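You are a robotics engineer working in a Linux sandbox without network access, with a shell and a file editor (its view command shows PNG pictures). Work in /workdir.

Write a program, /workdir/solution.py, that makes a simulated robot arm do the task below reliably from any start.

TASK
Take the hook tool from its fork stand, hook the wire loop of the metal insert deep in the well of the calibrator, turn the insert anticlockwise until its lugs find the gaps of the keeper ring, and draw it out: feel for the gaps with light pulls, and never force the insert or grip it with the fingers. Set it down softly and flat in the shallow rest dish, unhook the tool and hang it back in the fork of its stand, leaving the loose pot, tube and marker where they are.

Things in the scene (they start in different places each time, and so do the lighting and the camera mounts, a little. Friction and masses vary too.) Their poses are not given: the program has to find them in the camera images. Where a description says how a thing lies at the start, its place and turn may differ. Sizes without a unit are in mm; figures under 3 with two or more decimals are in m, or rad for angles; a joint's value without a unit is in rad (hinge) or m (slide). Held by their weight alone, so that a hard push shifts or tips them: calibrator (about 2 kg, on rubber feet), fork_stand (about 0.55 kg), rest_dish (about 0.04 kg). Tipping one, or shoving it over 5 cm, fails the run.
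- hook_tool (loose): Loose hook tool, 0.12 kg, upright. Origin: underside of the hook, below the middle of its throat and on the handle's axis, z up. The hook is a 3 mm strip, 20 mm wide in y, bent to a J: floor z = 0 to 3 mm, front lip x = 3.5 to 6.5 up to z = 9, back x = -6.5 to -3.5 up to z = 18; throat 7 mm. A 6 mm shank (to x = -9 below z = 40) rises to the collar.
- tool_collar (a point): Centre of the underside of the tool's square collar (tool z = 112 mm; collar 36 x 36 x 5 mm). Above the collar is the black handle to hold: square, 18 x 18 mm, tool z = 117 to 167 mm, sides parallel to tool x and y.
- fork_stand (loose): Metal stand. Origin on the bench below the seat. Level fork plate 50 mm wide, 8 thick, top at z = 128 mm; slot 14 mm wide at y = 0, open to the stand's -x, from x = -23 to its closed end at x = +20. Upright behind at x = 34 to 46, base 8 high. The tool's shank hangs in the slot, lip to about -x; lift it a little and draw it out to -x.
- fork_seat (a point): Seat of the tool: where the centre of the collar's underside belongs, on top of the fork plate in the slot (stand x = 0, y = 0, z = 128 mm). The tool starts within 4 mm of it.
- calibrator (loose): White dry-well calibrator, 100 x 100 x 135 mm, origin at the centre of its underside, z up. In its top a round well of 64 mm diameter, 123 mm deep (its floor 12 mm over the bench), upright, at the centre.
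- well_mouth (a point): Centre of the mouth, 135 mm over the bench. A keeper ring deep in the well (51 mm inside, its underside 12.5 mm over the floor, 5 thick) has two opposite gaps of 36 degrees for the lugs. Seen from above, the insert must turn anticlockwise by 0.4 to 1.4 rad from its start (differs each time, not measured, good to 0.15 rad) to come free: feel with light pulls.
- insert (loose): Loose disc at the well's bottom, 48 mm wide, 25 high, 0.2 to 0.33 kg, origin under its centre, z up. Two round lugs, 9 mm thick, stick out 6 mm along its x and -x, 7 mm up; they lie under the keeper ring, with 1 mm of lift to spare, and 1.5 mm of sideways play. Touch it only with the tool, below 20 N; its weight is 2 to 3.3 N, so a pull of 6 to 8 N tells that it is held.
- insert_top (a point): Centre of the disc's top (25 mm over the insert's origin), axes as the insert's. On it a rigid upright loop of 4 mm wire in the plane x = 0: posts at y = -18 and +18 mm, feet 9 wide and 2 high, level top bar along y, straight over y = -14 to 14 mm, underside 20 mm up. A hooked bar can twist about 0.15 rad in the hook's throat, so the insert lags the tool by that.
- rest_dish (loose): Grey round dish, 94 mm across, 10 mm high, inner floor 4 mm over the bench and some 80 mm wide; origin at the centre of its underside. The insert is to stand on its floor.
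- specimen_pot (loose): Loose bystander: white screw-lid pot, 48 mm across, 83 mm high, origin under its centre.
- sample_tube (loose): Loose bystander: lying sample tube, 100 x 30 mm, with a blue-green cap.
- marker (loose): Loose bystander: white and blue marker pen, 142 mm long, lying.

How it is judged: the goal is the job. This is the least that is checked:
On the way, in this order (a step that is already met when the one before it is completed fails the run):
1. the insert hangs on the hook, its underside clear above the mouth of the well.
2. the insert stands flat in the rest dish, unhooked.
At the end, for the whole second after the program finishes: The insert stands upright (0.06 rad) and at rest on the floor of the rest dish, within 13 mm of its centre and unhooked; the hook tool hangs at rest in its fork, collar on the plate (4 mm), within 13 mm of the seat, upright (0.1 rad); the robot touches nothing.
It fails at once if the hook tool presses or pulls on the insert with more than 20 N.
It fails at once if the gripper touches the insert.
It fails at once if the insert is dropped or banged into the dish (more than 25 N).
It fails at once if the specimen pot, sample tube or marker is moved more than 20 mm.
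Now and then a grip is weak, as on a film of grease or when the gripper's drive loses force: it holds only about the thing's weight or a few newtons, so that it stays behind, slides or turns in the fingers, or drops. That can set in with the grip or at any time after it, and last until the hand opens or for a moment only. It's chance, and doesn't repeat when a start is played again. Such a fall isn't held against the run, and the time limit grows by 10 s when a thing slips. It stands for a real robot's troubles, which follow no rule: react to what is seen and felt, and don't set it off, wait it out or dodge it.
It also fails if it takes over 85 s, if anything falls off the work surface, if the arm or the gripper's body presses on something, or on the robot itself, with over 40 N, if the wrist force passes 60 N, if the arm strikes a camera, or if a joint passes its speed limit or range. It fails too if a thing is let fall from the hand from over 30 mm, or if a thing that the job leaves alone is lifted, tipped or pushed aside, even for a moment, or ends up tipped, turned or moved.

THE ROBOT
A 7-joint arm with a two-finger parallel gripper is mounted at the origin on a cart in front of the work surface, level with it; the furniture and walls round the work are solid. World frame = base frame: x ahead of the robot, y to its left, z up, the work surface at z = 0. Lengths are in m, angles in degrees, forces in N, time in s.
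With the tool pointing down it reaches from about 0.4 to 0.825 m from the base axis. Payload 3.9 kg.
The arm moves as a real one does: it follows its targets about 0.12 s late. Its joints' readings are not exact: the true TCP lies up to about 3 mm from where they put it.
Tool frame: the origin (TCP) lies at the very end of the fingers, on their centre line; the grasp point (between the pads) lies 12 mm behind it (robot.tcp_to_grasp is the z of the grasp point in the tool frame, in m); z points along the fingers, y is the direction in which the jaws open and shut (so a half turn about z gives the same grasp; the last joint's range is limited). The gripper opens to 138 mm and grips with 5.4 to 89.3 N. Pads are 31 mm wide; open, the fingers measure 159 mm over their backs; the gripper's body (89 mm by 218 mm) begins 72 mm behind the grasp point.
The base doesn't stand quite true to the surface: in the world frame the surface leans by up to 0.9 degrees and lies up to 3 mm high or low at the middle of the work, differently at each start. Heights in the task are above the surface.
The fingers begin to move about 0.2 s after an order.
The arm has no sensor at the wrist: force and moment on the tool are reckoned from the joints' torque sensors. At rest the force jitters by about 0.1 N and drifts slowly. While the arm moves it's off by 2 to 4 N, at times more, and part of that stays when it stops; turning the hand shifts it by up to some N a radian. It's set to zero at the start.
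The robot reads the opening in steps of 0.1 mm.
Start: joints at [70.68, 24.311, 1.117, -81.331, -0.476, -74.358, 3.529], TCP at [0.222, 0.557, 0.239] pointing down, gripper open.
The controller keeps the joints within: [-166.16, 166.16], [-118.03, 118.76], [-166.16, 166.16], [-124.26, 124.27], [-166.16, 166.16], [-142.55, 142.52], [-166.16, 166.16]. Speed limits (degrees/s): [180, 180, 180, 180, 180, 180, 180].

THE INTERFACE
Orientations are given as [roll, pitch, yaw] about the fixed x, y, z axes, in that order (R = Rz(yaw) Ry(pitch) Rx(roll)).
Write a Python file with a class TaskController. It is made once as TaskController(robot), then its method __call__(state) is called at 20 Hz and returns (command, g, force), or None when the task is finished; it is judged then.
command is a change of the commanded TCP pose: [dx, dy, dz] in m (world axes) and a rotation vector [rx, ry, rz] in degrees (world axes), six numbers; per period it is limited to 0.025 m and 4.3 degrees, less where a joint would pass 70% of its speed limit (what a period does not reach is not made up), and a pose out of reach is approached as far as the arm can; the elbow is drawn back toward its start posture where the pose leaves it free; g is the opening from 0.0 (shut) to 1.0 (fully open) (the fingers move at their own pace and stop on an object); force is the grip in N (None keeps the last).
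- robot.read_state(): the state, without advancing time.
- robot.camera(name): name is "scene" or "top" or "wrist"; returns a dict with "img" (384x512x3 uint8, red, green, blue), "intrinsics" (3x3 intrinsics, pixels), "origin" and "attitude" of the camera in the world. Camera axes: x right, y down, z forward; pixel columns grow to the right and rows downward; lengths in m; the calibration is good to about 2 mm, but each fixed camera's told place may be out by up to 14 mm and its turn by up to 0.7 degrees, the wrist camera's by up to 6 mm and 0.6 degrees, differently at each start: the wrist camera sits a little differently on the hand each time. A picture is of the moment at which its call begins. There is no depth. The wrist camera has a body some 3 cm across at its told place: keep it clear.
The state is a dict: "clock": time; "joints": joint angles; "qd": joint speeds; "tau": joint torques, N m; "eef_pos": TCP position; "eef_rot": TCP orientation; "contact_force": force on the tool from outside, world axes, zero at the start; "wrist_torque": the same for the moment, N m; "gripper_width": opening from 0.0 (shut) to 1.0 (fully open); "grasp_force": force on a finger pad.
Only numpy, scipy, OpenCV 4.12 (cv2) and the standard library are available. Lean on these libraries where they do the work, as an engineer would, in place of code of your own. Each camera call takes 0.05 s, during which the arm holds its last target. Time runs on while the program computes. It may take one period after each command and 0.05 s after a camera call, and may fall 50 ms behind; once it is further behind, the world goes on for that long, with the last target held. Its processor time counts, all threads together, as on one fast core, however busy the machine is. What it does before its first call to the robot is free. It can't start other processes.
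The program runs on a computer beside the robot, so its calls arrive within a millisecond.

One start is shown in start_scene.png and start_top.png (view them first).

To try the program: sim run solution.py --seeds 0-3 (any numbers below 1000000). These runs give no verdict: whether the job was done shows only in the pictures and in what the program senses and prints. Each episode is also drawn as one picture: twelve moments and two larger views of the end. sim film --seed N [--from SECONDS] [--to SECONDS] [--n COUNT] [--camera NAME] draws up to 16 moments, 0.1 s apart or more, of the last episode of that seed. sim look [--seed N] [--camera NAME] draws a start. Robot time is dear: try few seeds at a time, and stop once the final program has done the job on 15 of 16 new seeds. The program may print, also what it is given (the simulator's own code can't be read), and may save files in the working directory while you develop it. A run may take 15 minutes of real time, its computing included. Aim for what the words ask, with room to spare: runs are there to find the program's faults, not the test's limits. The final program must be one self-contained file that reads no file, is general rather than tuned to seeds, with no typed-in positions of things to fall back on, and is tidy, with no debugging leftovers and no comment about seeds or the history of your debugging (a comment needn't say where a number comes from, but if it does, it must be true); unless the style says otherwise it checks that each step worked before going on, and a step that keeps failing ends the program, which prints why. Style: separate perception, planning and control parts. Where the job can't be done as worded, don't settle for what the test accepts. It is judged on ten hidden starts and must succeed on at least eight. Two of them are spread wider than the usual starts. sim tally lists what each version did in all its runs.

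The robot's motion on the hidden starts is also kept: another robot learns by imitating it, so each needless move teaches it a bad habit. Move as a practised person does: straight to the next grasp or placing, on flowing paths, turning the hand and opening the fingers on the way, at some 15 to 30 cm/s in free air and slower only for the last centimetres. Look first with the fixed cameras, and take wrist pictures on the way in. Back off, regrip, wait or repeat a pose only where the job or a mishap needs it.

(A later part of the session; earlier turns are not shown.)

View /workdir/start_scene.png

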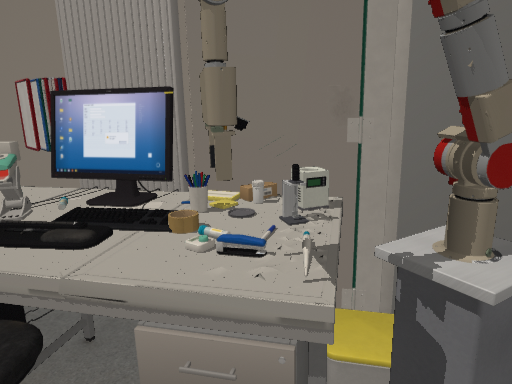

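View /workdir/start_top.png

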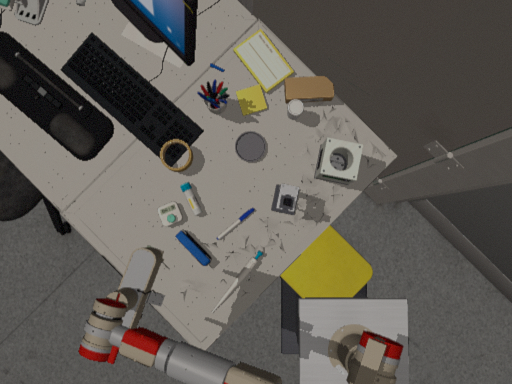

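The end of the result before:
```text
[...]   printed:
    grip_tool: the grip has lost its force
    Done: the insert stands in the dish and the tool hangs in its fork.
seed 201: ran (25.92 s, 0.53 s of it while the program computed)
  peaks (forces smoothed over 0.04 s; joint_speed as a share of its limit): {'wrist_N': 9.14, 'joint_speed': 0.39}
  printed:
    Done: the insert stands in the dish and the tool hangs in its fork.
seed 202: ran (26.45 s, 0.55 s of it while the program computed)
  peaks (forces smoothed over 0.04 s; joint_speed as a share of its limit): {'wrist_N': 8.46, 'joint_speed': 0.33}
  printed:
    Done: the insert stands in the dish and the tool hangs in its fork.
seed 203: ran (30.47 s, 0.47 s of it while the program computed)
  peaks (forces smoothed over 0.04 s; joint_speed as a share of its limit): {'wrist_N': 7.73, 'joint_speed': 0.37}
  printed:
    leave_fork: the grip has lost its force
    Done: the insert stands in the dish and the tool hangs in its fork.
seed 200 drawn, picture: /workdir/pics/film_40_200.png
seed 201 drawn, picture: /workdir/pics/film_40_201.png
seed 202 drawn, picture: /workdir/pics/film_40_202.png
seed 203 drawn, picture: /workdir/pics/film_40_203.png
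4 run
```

```bash
cd /workdir; cat > dev/ends.py <<'E'
import cv2,glob,sys,numpy as np,os
R=[cv2.imread(max(glob.glob('pics/film_*_%s.png'%s),key=os.path.getmtime))[675:] for s in sys.argv[1:]]
for r,s in zip(R,sys.argv[1:]): cv2.putText(r,s,(500,30),0,1,(0,0,255),2)
cv2.imwrite('pics/e.png',np.vstack(R))
E
python3 dev/ends.py 200 201 202 203
```

View /workdir/pics/e.png

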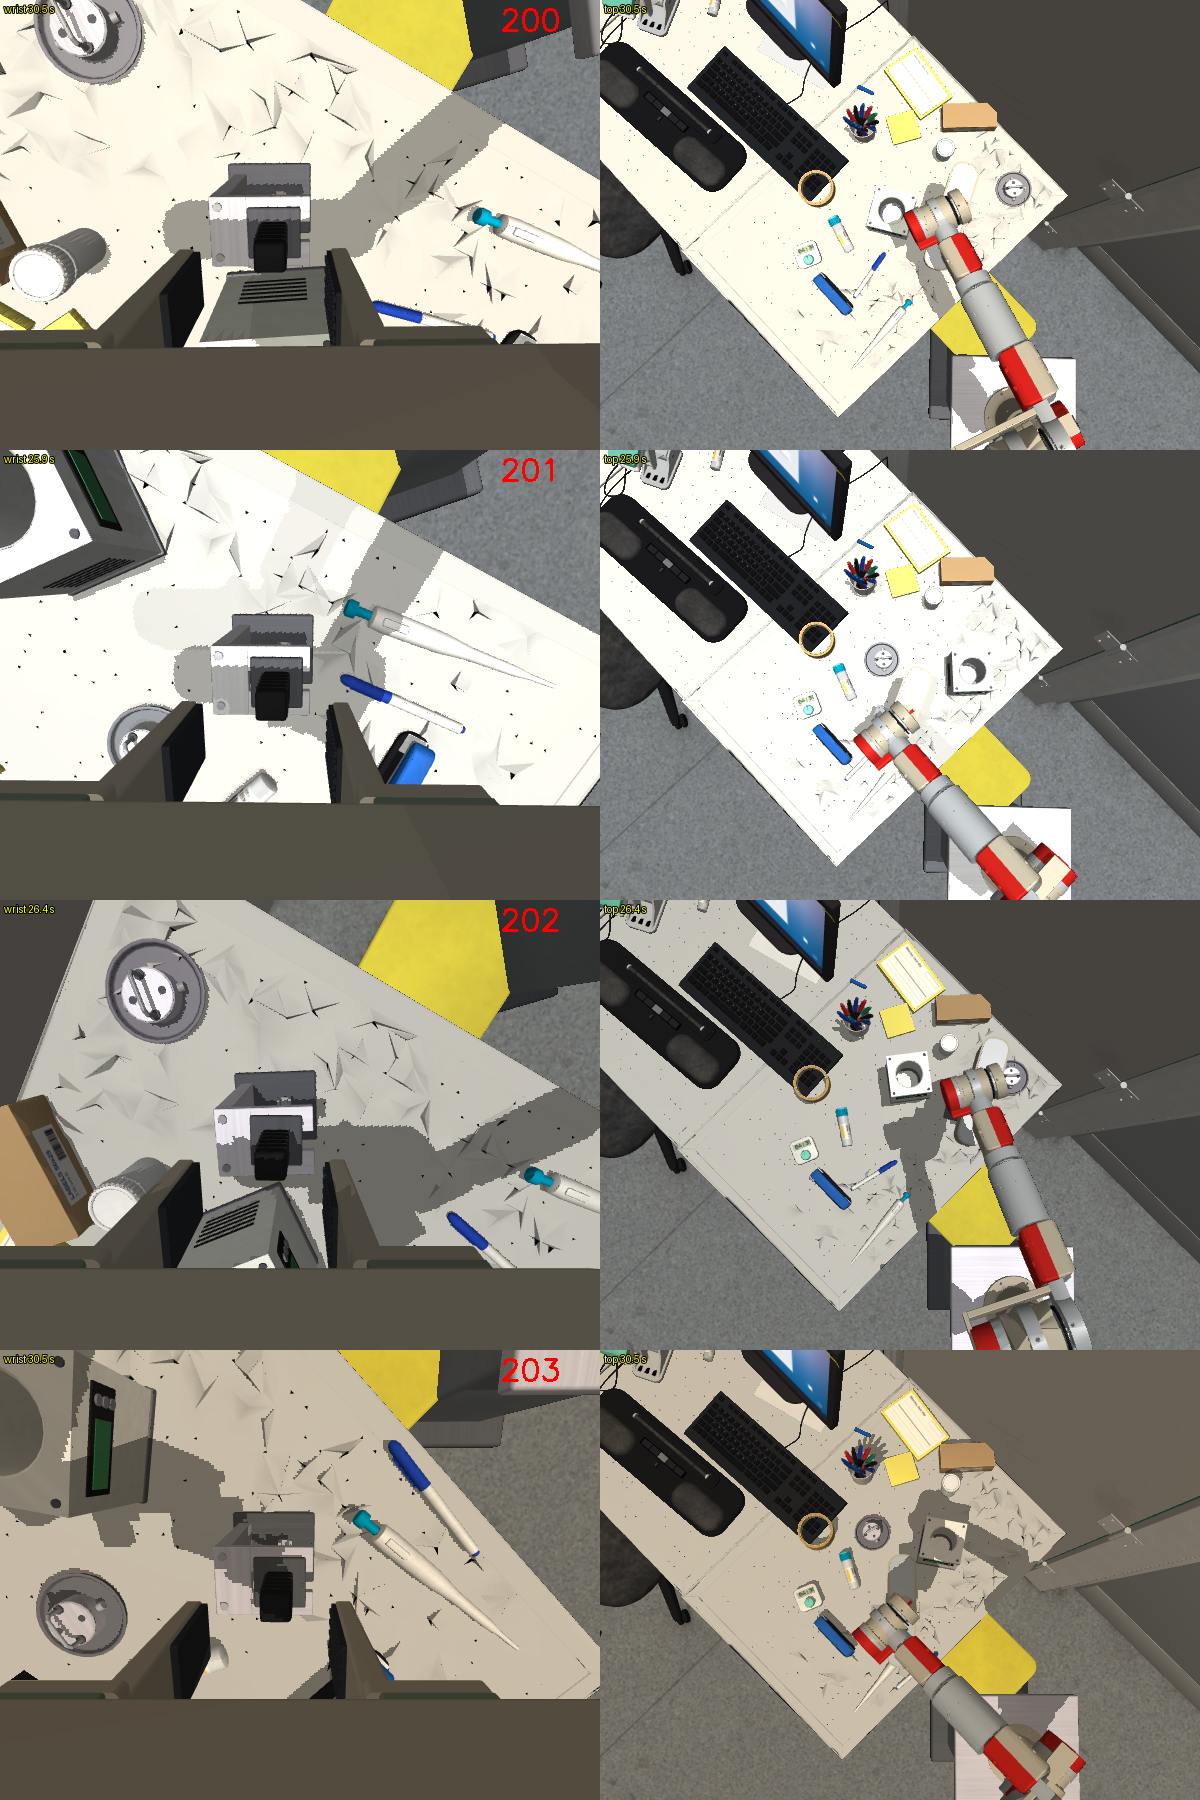

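```bash
cd /workdir; sim run solution.py --seeds 204-207 | grep -v -e drawn -e printed; python3 dev/ends.py 204 205 206 207
```

View /workdir/pics/e.png

```text
seed 204: ran (25.54 s, 0.49 s of it while the program computed)
  peaks (forces smoothed over 0.04 s; joint_speed as a share of its limit): {'wrist_N': 8.2, 'joint_speed': 0.31}
    Done: the insert stands in the dish and the tool hangs in its fork.
seed 205: ran (26.23 s, 0.48 s of it while the program computed)
  peaks (forces smoothed over 0.04 s; joint_speed as a share of its limit): {'wrist_N': 7.06, 'joint_speed': 0.39}
    Done: the insert stands in the dish and the tool hangs in its fork.
seed 206: ran (26.27 s, 0.47 s of it while the program computed)
  peaks (forces smoothed over 0.04 s; joint_speed as a share of its limit): {'wrist_N': 7.43, 'joint_speed': 0.28}
    Done: the insert stands in the dish and the tool hangs in its fork.
seed 207: ran (25.98 s, 0.48 s of it while the program computed)
  peaks (forces smoothed over 0.04 s; joint_speed as a share of its limit): {'wrist_N': 8.81, 'joint_speed': 0.43}
    Done: the insert stands in the dish and the tool hangs in its fork.
4 run
```

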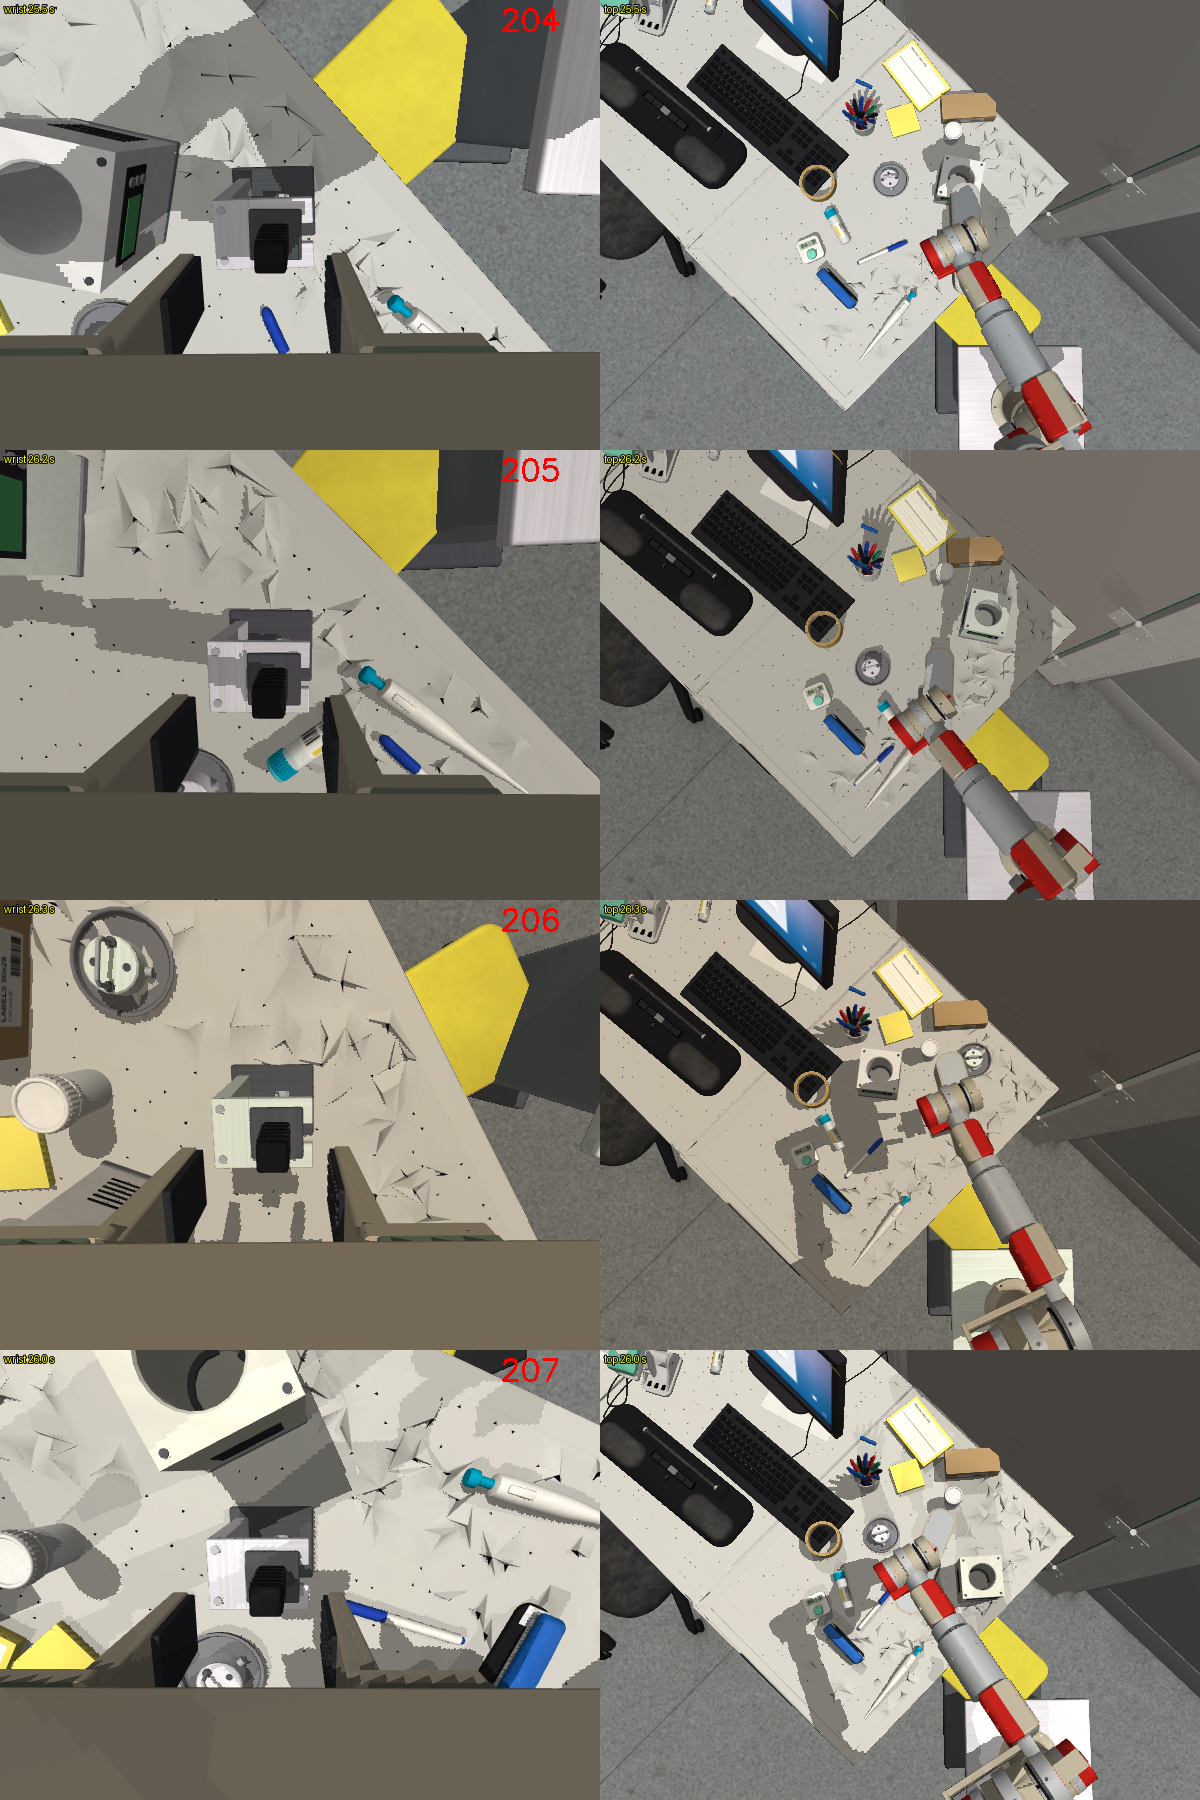

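```bash
cd /workdir; sim run solution.py --seeds 208-211 | grep -v -e drawn -e printed; python3 dev/ends.py 208 209 210 211
```

View /workdir/pics/e.png

```text
seed 208: ran (25.88 s, 0.53 s of it while the program computed)
  peaks (forces smoothed over 0.04 s; joint_speed as a share of its limit): {'wrist_N': 7.83, 'joint_speed': 0.39}
    Done: the insert stands in the dish and the tool hangs in its fork.
seed 209: ran (25.8 s, 0.55 s of it while the program computed)
  peaks (forces smoothed over 0.04 s; joint_speed as a share of its limit): {'wrist_N': 9.23, 'joint_speed': 0.37}
    Done: the insert stands in the dish and the tool hangs in its fork.
seed 210: ran (27.03 s, 0.48 s of it while the program computed)
  peaks (forces smoothed over 0.04 s; joint_speed as a share of its limit): {'wrist_N': 9.36, 'joint_speed': 0.32}
    Done: the insert stands in the dish and the tool hangs in its fork.
seed 211: ran (30.04 s, 0.44 s of it while the program computed)
  peaks (forces smoothed over 0.04 s; joint_speed as a share of its limit): {'wrist_N': 9.69, 'joint_speed': 0.33}
    grip_tool: the grip has lost its force
    Done: the insert stands in the dish and the tool hangs in its fork.
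4 run
```

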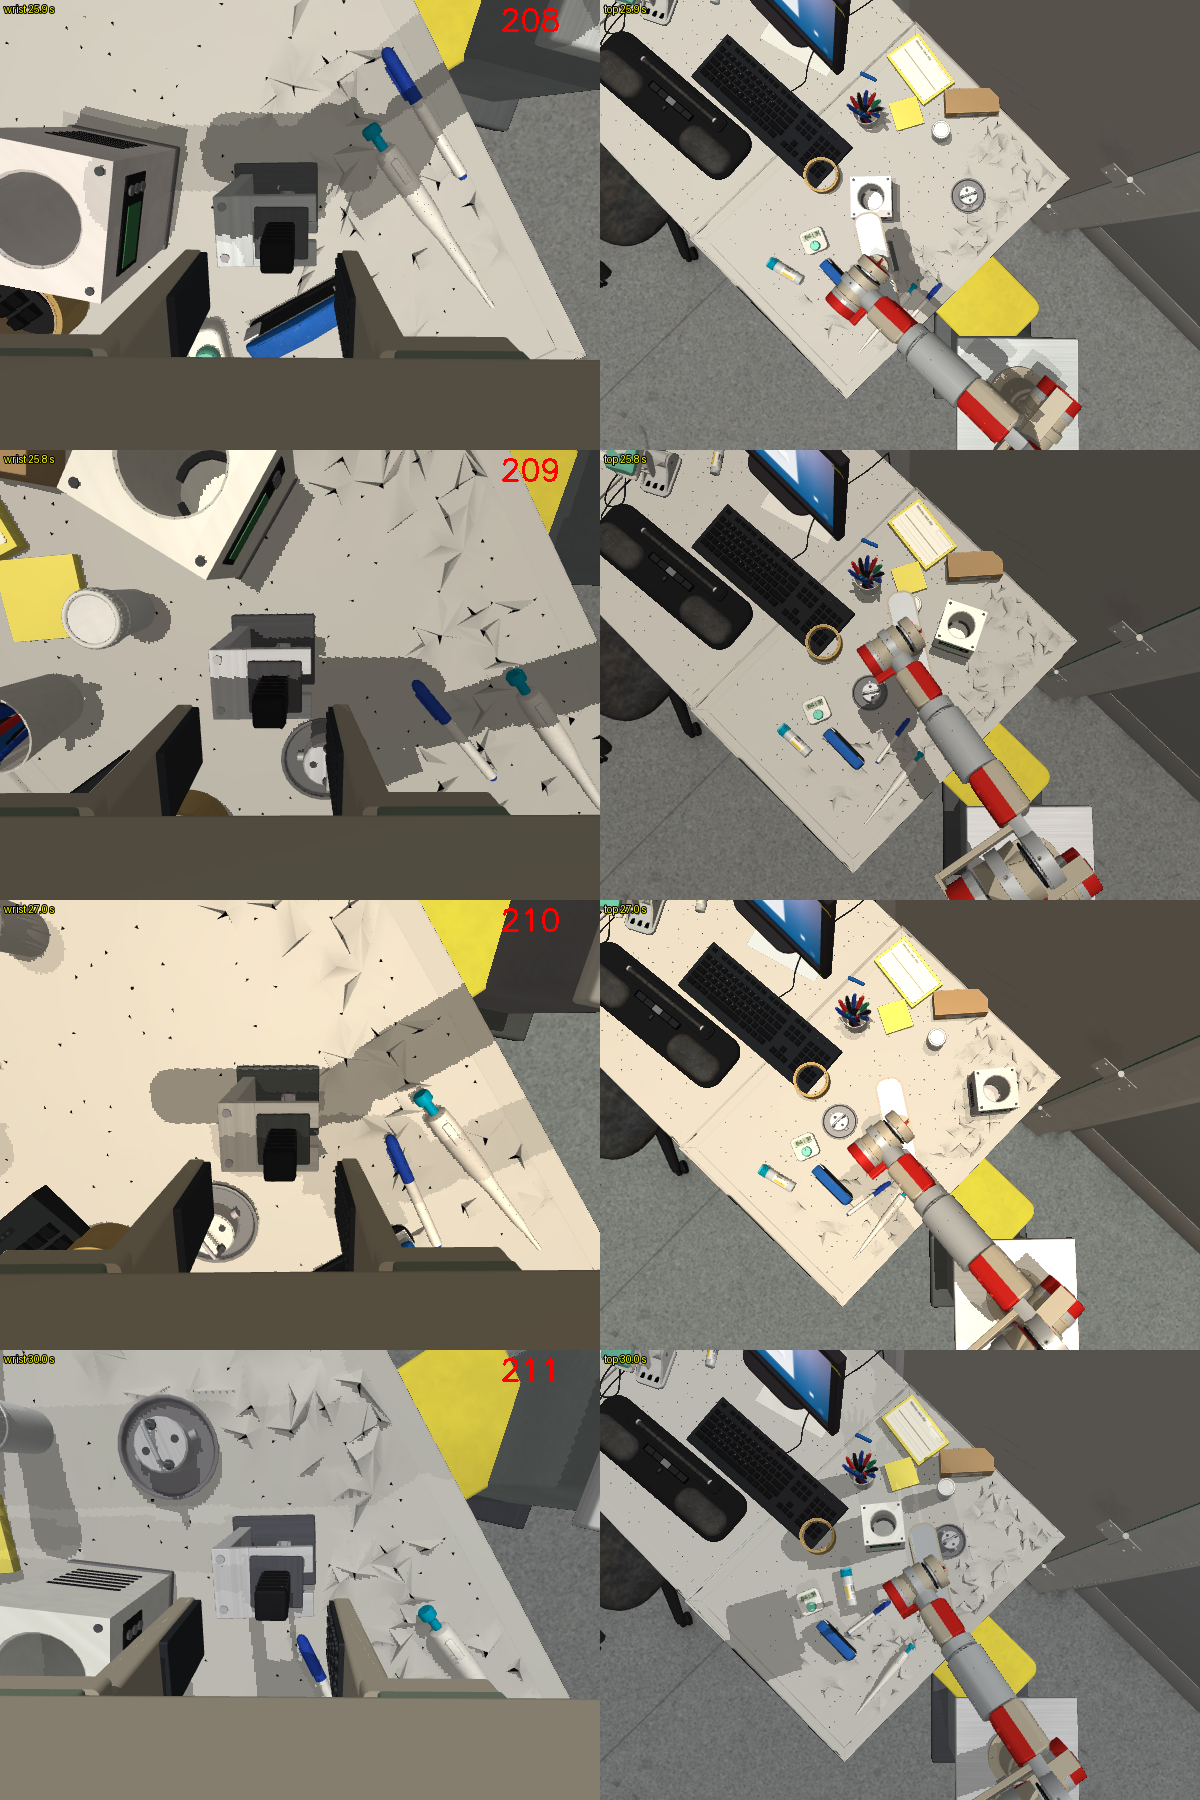

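```bash
cd /workdir; sim run solution.py --seeds 212-215 | grep -v -e drawn -e printed; python3 dev/ends.py 212 213 214 215; sim film --seed 208 --n 2 --camera top; sim look --seed 208 --camera top
```

View /workdir/pics/e.png

```text
seed 212: ran (25.93 s, 0.53 s of it while the program computed)
  peaks (forces smoothed over 0.04 s; joint_speed as a share of its limit): {'wrist_N': 9.48, 'joint_speed': 0.41}
    Done: the insert stands in the dish and the tool hangs in its fork.
seed 213: ran (25.52 s, 0.53 s of it while the program computed)
  peaks (forces smoothed over 0.04 s; joint_speed as a share of its limit): {'wrist_N': 7.04, 'joint_speed': 0.41}
    Done: the insert stands in the dish and the tool hangs in its fork.
seed 214: ran (27.11 s, 0.51 s of it while the program computed)
  peaks (forces smoothed over 0.04 s; joint_speed as a share of its limit): {'wrist_N': 7.08, 'joint_speed': 0.44}
    Done: the insert stands in the dish and the tool hangs in its fork.
seed 215: ran (25.33 s, 0.53 s of it while the program computed)
  peaks (forces smoothed over 0.04 s; joint_speed as a share of its limit): {'wrist_N': 7.97, 'joint_speed': 0.28}
    Done: the insert stands in the dish and the tool hangs in its fork.
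4 run
picture: /workdir/pics/part_0_208.png
picture: /workdir/pics/look_142.png
```

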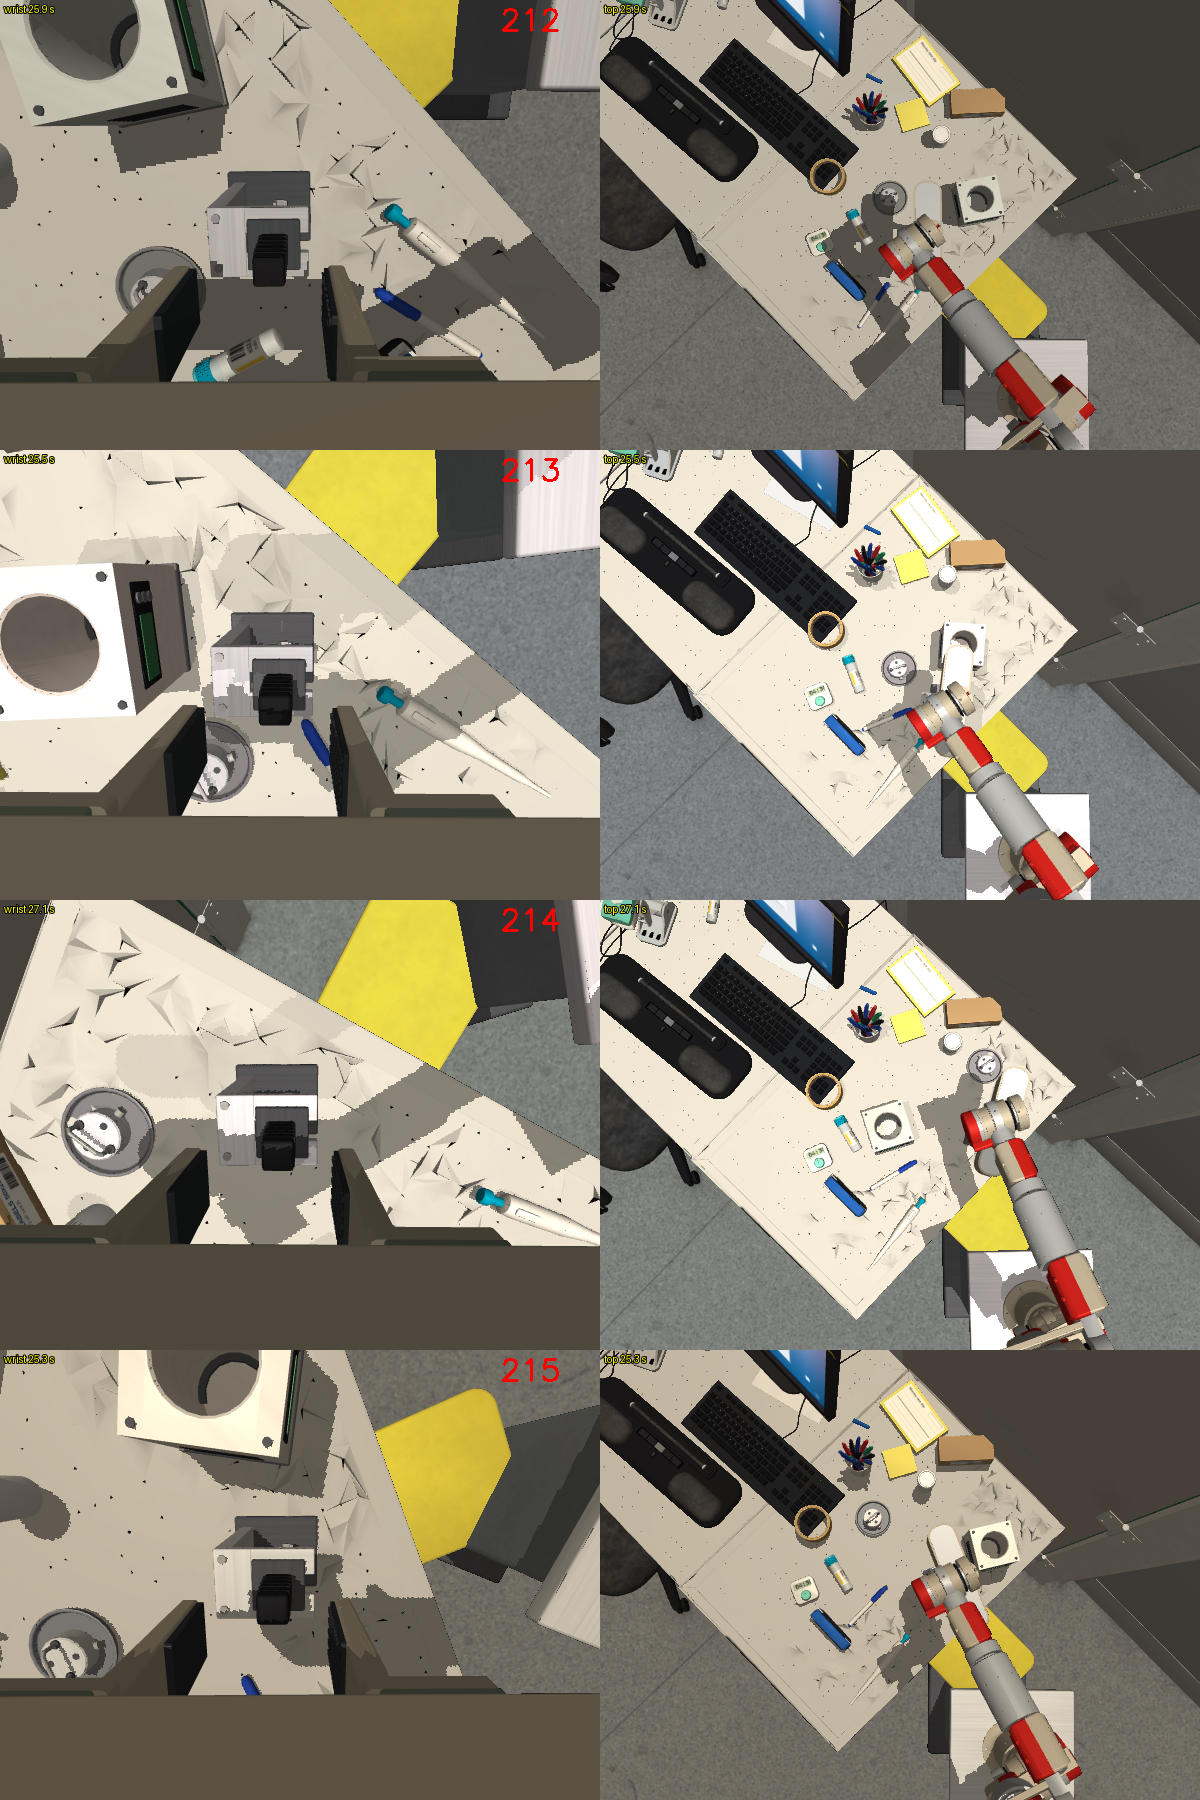

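```bash
cd /workdir; for s in $(seq 200 215); do sim film --seed $s --n 2 --camera top; done | awk '{print $2}' > data/parts.txt; python3 -c "
import cv2;print(cv2.imread(open('data/parts.txt').read().split()[0]).shape)"; sim tally | tail -40; cat dev/[a-f]_*.py | grep -v '#DEV' | cmp - solution.py && echo same; grep -n '#' solution.py | grep -v -e '====' -e '----'
```

View /workdir/pics/part_0_208.png

```text
(450, 1200, 3)
versions 1-1: 4 runs
version 2, dev/e1.py: 1 runs, on seeds 0; peak wrist force 4 N, highest fall 0 mm, largest shift of a thing to be left alone 0 mm
version 3, dev/e2.py: 1 runs, on seeds 0; peak wrist force 2 N, highest fall 0 mm, largest shift of a thing to be left alone 0 mm
version 4, dev/try.py: 7 runs, on seeds 0-6; peak wrist force 45 N, highest fall 2 mm, largest shift of a thing to be left alone 0 mm
version 5, dev/try.py: 4 runs, on seeds 3-6; peak wrist force 9 N, highest fall 2 mm, largest shift of a thing to be left alone 0 mm
version 6, dev/try.py: 8 runs, on seeds 7-14; peak wrist force 10 N, highest fall 3 mm, largest shift of a thing to be left alone 0 mm
version 7, dev/try.py: 1 runs, on seeds 15; peak wrist force 9 N, highest fall 112 mm, largest shift of a thing to be left alone 0 mm
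version 8, dev/try.py: 1 runs, on seeds 16; peak wrist force 9 N, highest fall 2 mm, largest shift of a thing to be left alone 0 mm
version 9, dev/try.py: 1 runs, on seeds 0; peak wrist force 14 N, highest fall 0 mm, largest shift of a thing to be left alone 0 mm
version 10, dev/try.py: 1 runs, on seeds 0; peak wrist force 12 N, highest fall 2 mm, largest shift of a thing to be left alone 0 mm
version 11, dev/try.py: 1 runs, on seeds 15; peak wrist force 10 N, highest fall 2 mm, largest shift of a thing to be left alone 0 mm
version 12, dev/try.py: 6 runs, on seeds 100-105; peak wrist force 10 N, highest fall 2 mm, largest shift of a thing to be left alone 0 mm
version 13, solution.py as it stands: 16 runs, on seeds 200-215; peak wrist force 10 N, highest fall 2 mm, largest shift of a thing to be left alone 0 mm
same
22:# Heights over the bench.
27:# Heights on the tool and on the insert.
33:HANG = BAR_UNDERSIDE - HOOK_FLOOR  # from the hook's underside down to that of a hanging insert
34:ON_RING = 15 * MM  # how much higher the insert sits with its lugs on top of the keeper ring
66:# Perception
68:# An outline is an array [edge point, 3, 3] that holds for each point its position, the
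69:# edge's direction and the direction to the edge's brighter side. Outlines are given in mm.
113:# What shows of the tool between the closed fingers, with the camera on its +x side.
322:EXPOSURE = 0.02  # edges count less the further they move across the picture in this time
323:GRIPPER_BODY = grid([-40, 25.5], [-110, 110], [-101]) * MM  # as it bounds the wrist camera's view
339:    SIZES = dict(mount=6,  # the wrist camera's shift and turn on the hand
340:                 skew=3,  # the hand's turn against the joints' readings
341:                 age=1,  # of the middle of an exposure
342:                 shake=2,  # one picture's own aiming error
343:                 swell=1,  # how far one picture's dark areas spread, in pixels
344:                 held=4,  # the tool's grip point in the hand's frame, and its swing between the pads
345:                 lean=2,  # the bench's slope
602:            # A plain slide is much the likeliest; other movements must fit better to be believed.
617:        places = places[places[:, 2] >= min(-20 * MM, held[2])]  # the collar stops it at the fingertips
687:# Planning
689:GRIP_DEPTH = 124 * MM  # tool height at which the fingers end
690:WRIST_RANGE = 155 * DEG  # of the last joint, with a margin
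691:TWIST_LAG = 0.15  # of the insert behind the hook
692:GAP_TURNS = np.arange(0.25, 1.55, 1 * DEG)  # turns at which the insert may come free
693:HOOK_ASIDE = 15 * MM  # the hook passes the bar this far beside it ...
694:HOOK_UNDER = DISC_TOP + 6 * MM  # ... and at this height over the insert's underside
695:FORK_FRONT = 44 * MM  # this far before the seat the hook clears the fork plate
696:CRUISE = WELL_MOUTH + 25 * MM  # what hangs from the hand travels at this height
732:        self.lip_turn = 0.0  # from the hand's yaw to the way the hook's lip points
784:# Control
786:# The arm's geometry and servo behaviour, fitted to its own readings.
791:ELBOW_PULL = 0.0245 * np.array([0, 1, 1, 1, 1, 1, 0])  # toward the start posture, per period
792:STICTION = np.array([0, 0.22, 0.12, 0.25, 0.07, 0.07, 0]) * DEG  # target lead that nearly frees a joint
793:SERVO_SETTLING = 0.22  # time in which the servo takes over such a lead, ...
794:SERVO_CALM = 11 * DEG  # ... which it does only while all joints are slower than this
795:SERVO_LAGS = np.array([0.075, 0.09, 0.115, 0.18])  # the hand is at the mean of its targets this long ago
796:TRIM_RATE = 3.0  # per second, at which the tracking error is fed back in faster motion
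932:# The job
937:RING_STOP = HANG + 1 * MM  # hook height over the insert's seat at which the ring holds it
938:SLACK = 2.2 * MM  # the hook is lowered by this much from a pull, to turn the insert unloaded
939:SLIP_DOUBT = 4 * MM  # in the tool's height after a slip
940:BACK_OFF = 3 * MM  # from an obstruction
968:        self.fresh_grip = False  # not yet seen by the camera
969:        self.weak_grip = False  # known, and being dealt with
971:        self.insert_start = None  # the insert's yaw as first found ...
972:        self.start_yaw = 0.0  # ... and the hand's yaw that goes with it
973:        self.tried = []  # the insert's turns at which it has been pulled
974:        self.ring_stop = RING_STOP  # until it has been felt
975:        self.slack_force = 0.0  # force reading while the empty hook rises
1347:            self._look()  # a weak grip lets the fork push the tool up unfelt
1408:        if isinstance(setback, Slipped) and not level_carry:  # braking would swing the insert
1470:            self.scene.shift("dish", (height - BACK_OFF - DISC_TOP) * UP)  # the hook has met the disc
```

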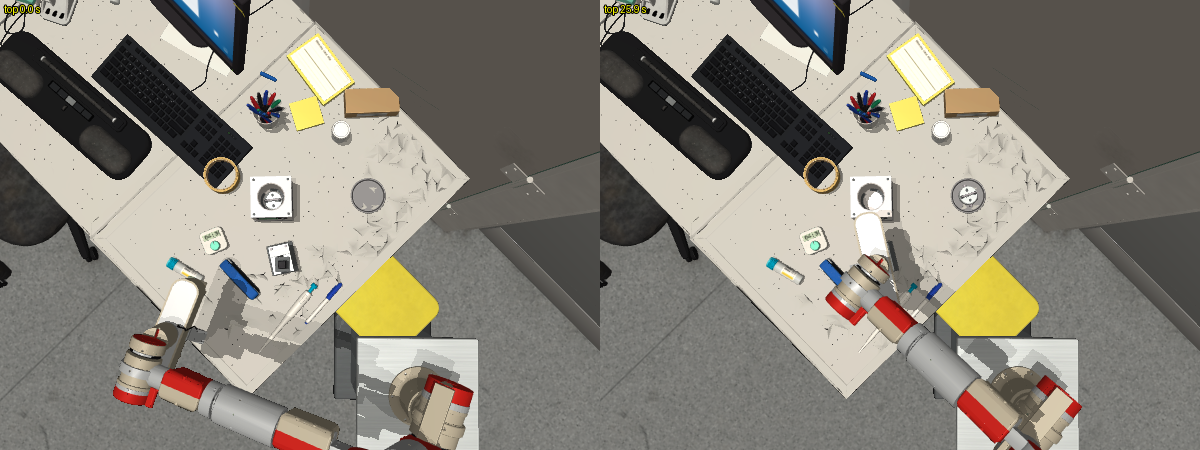

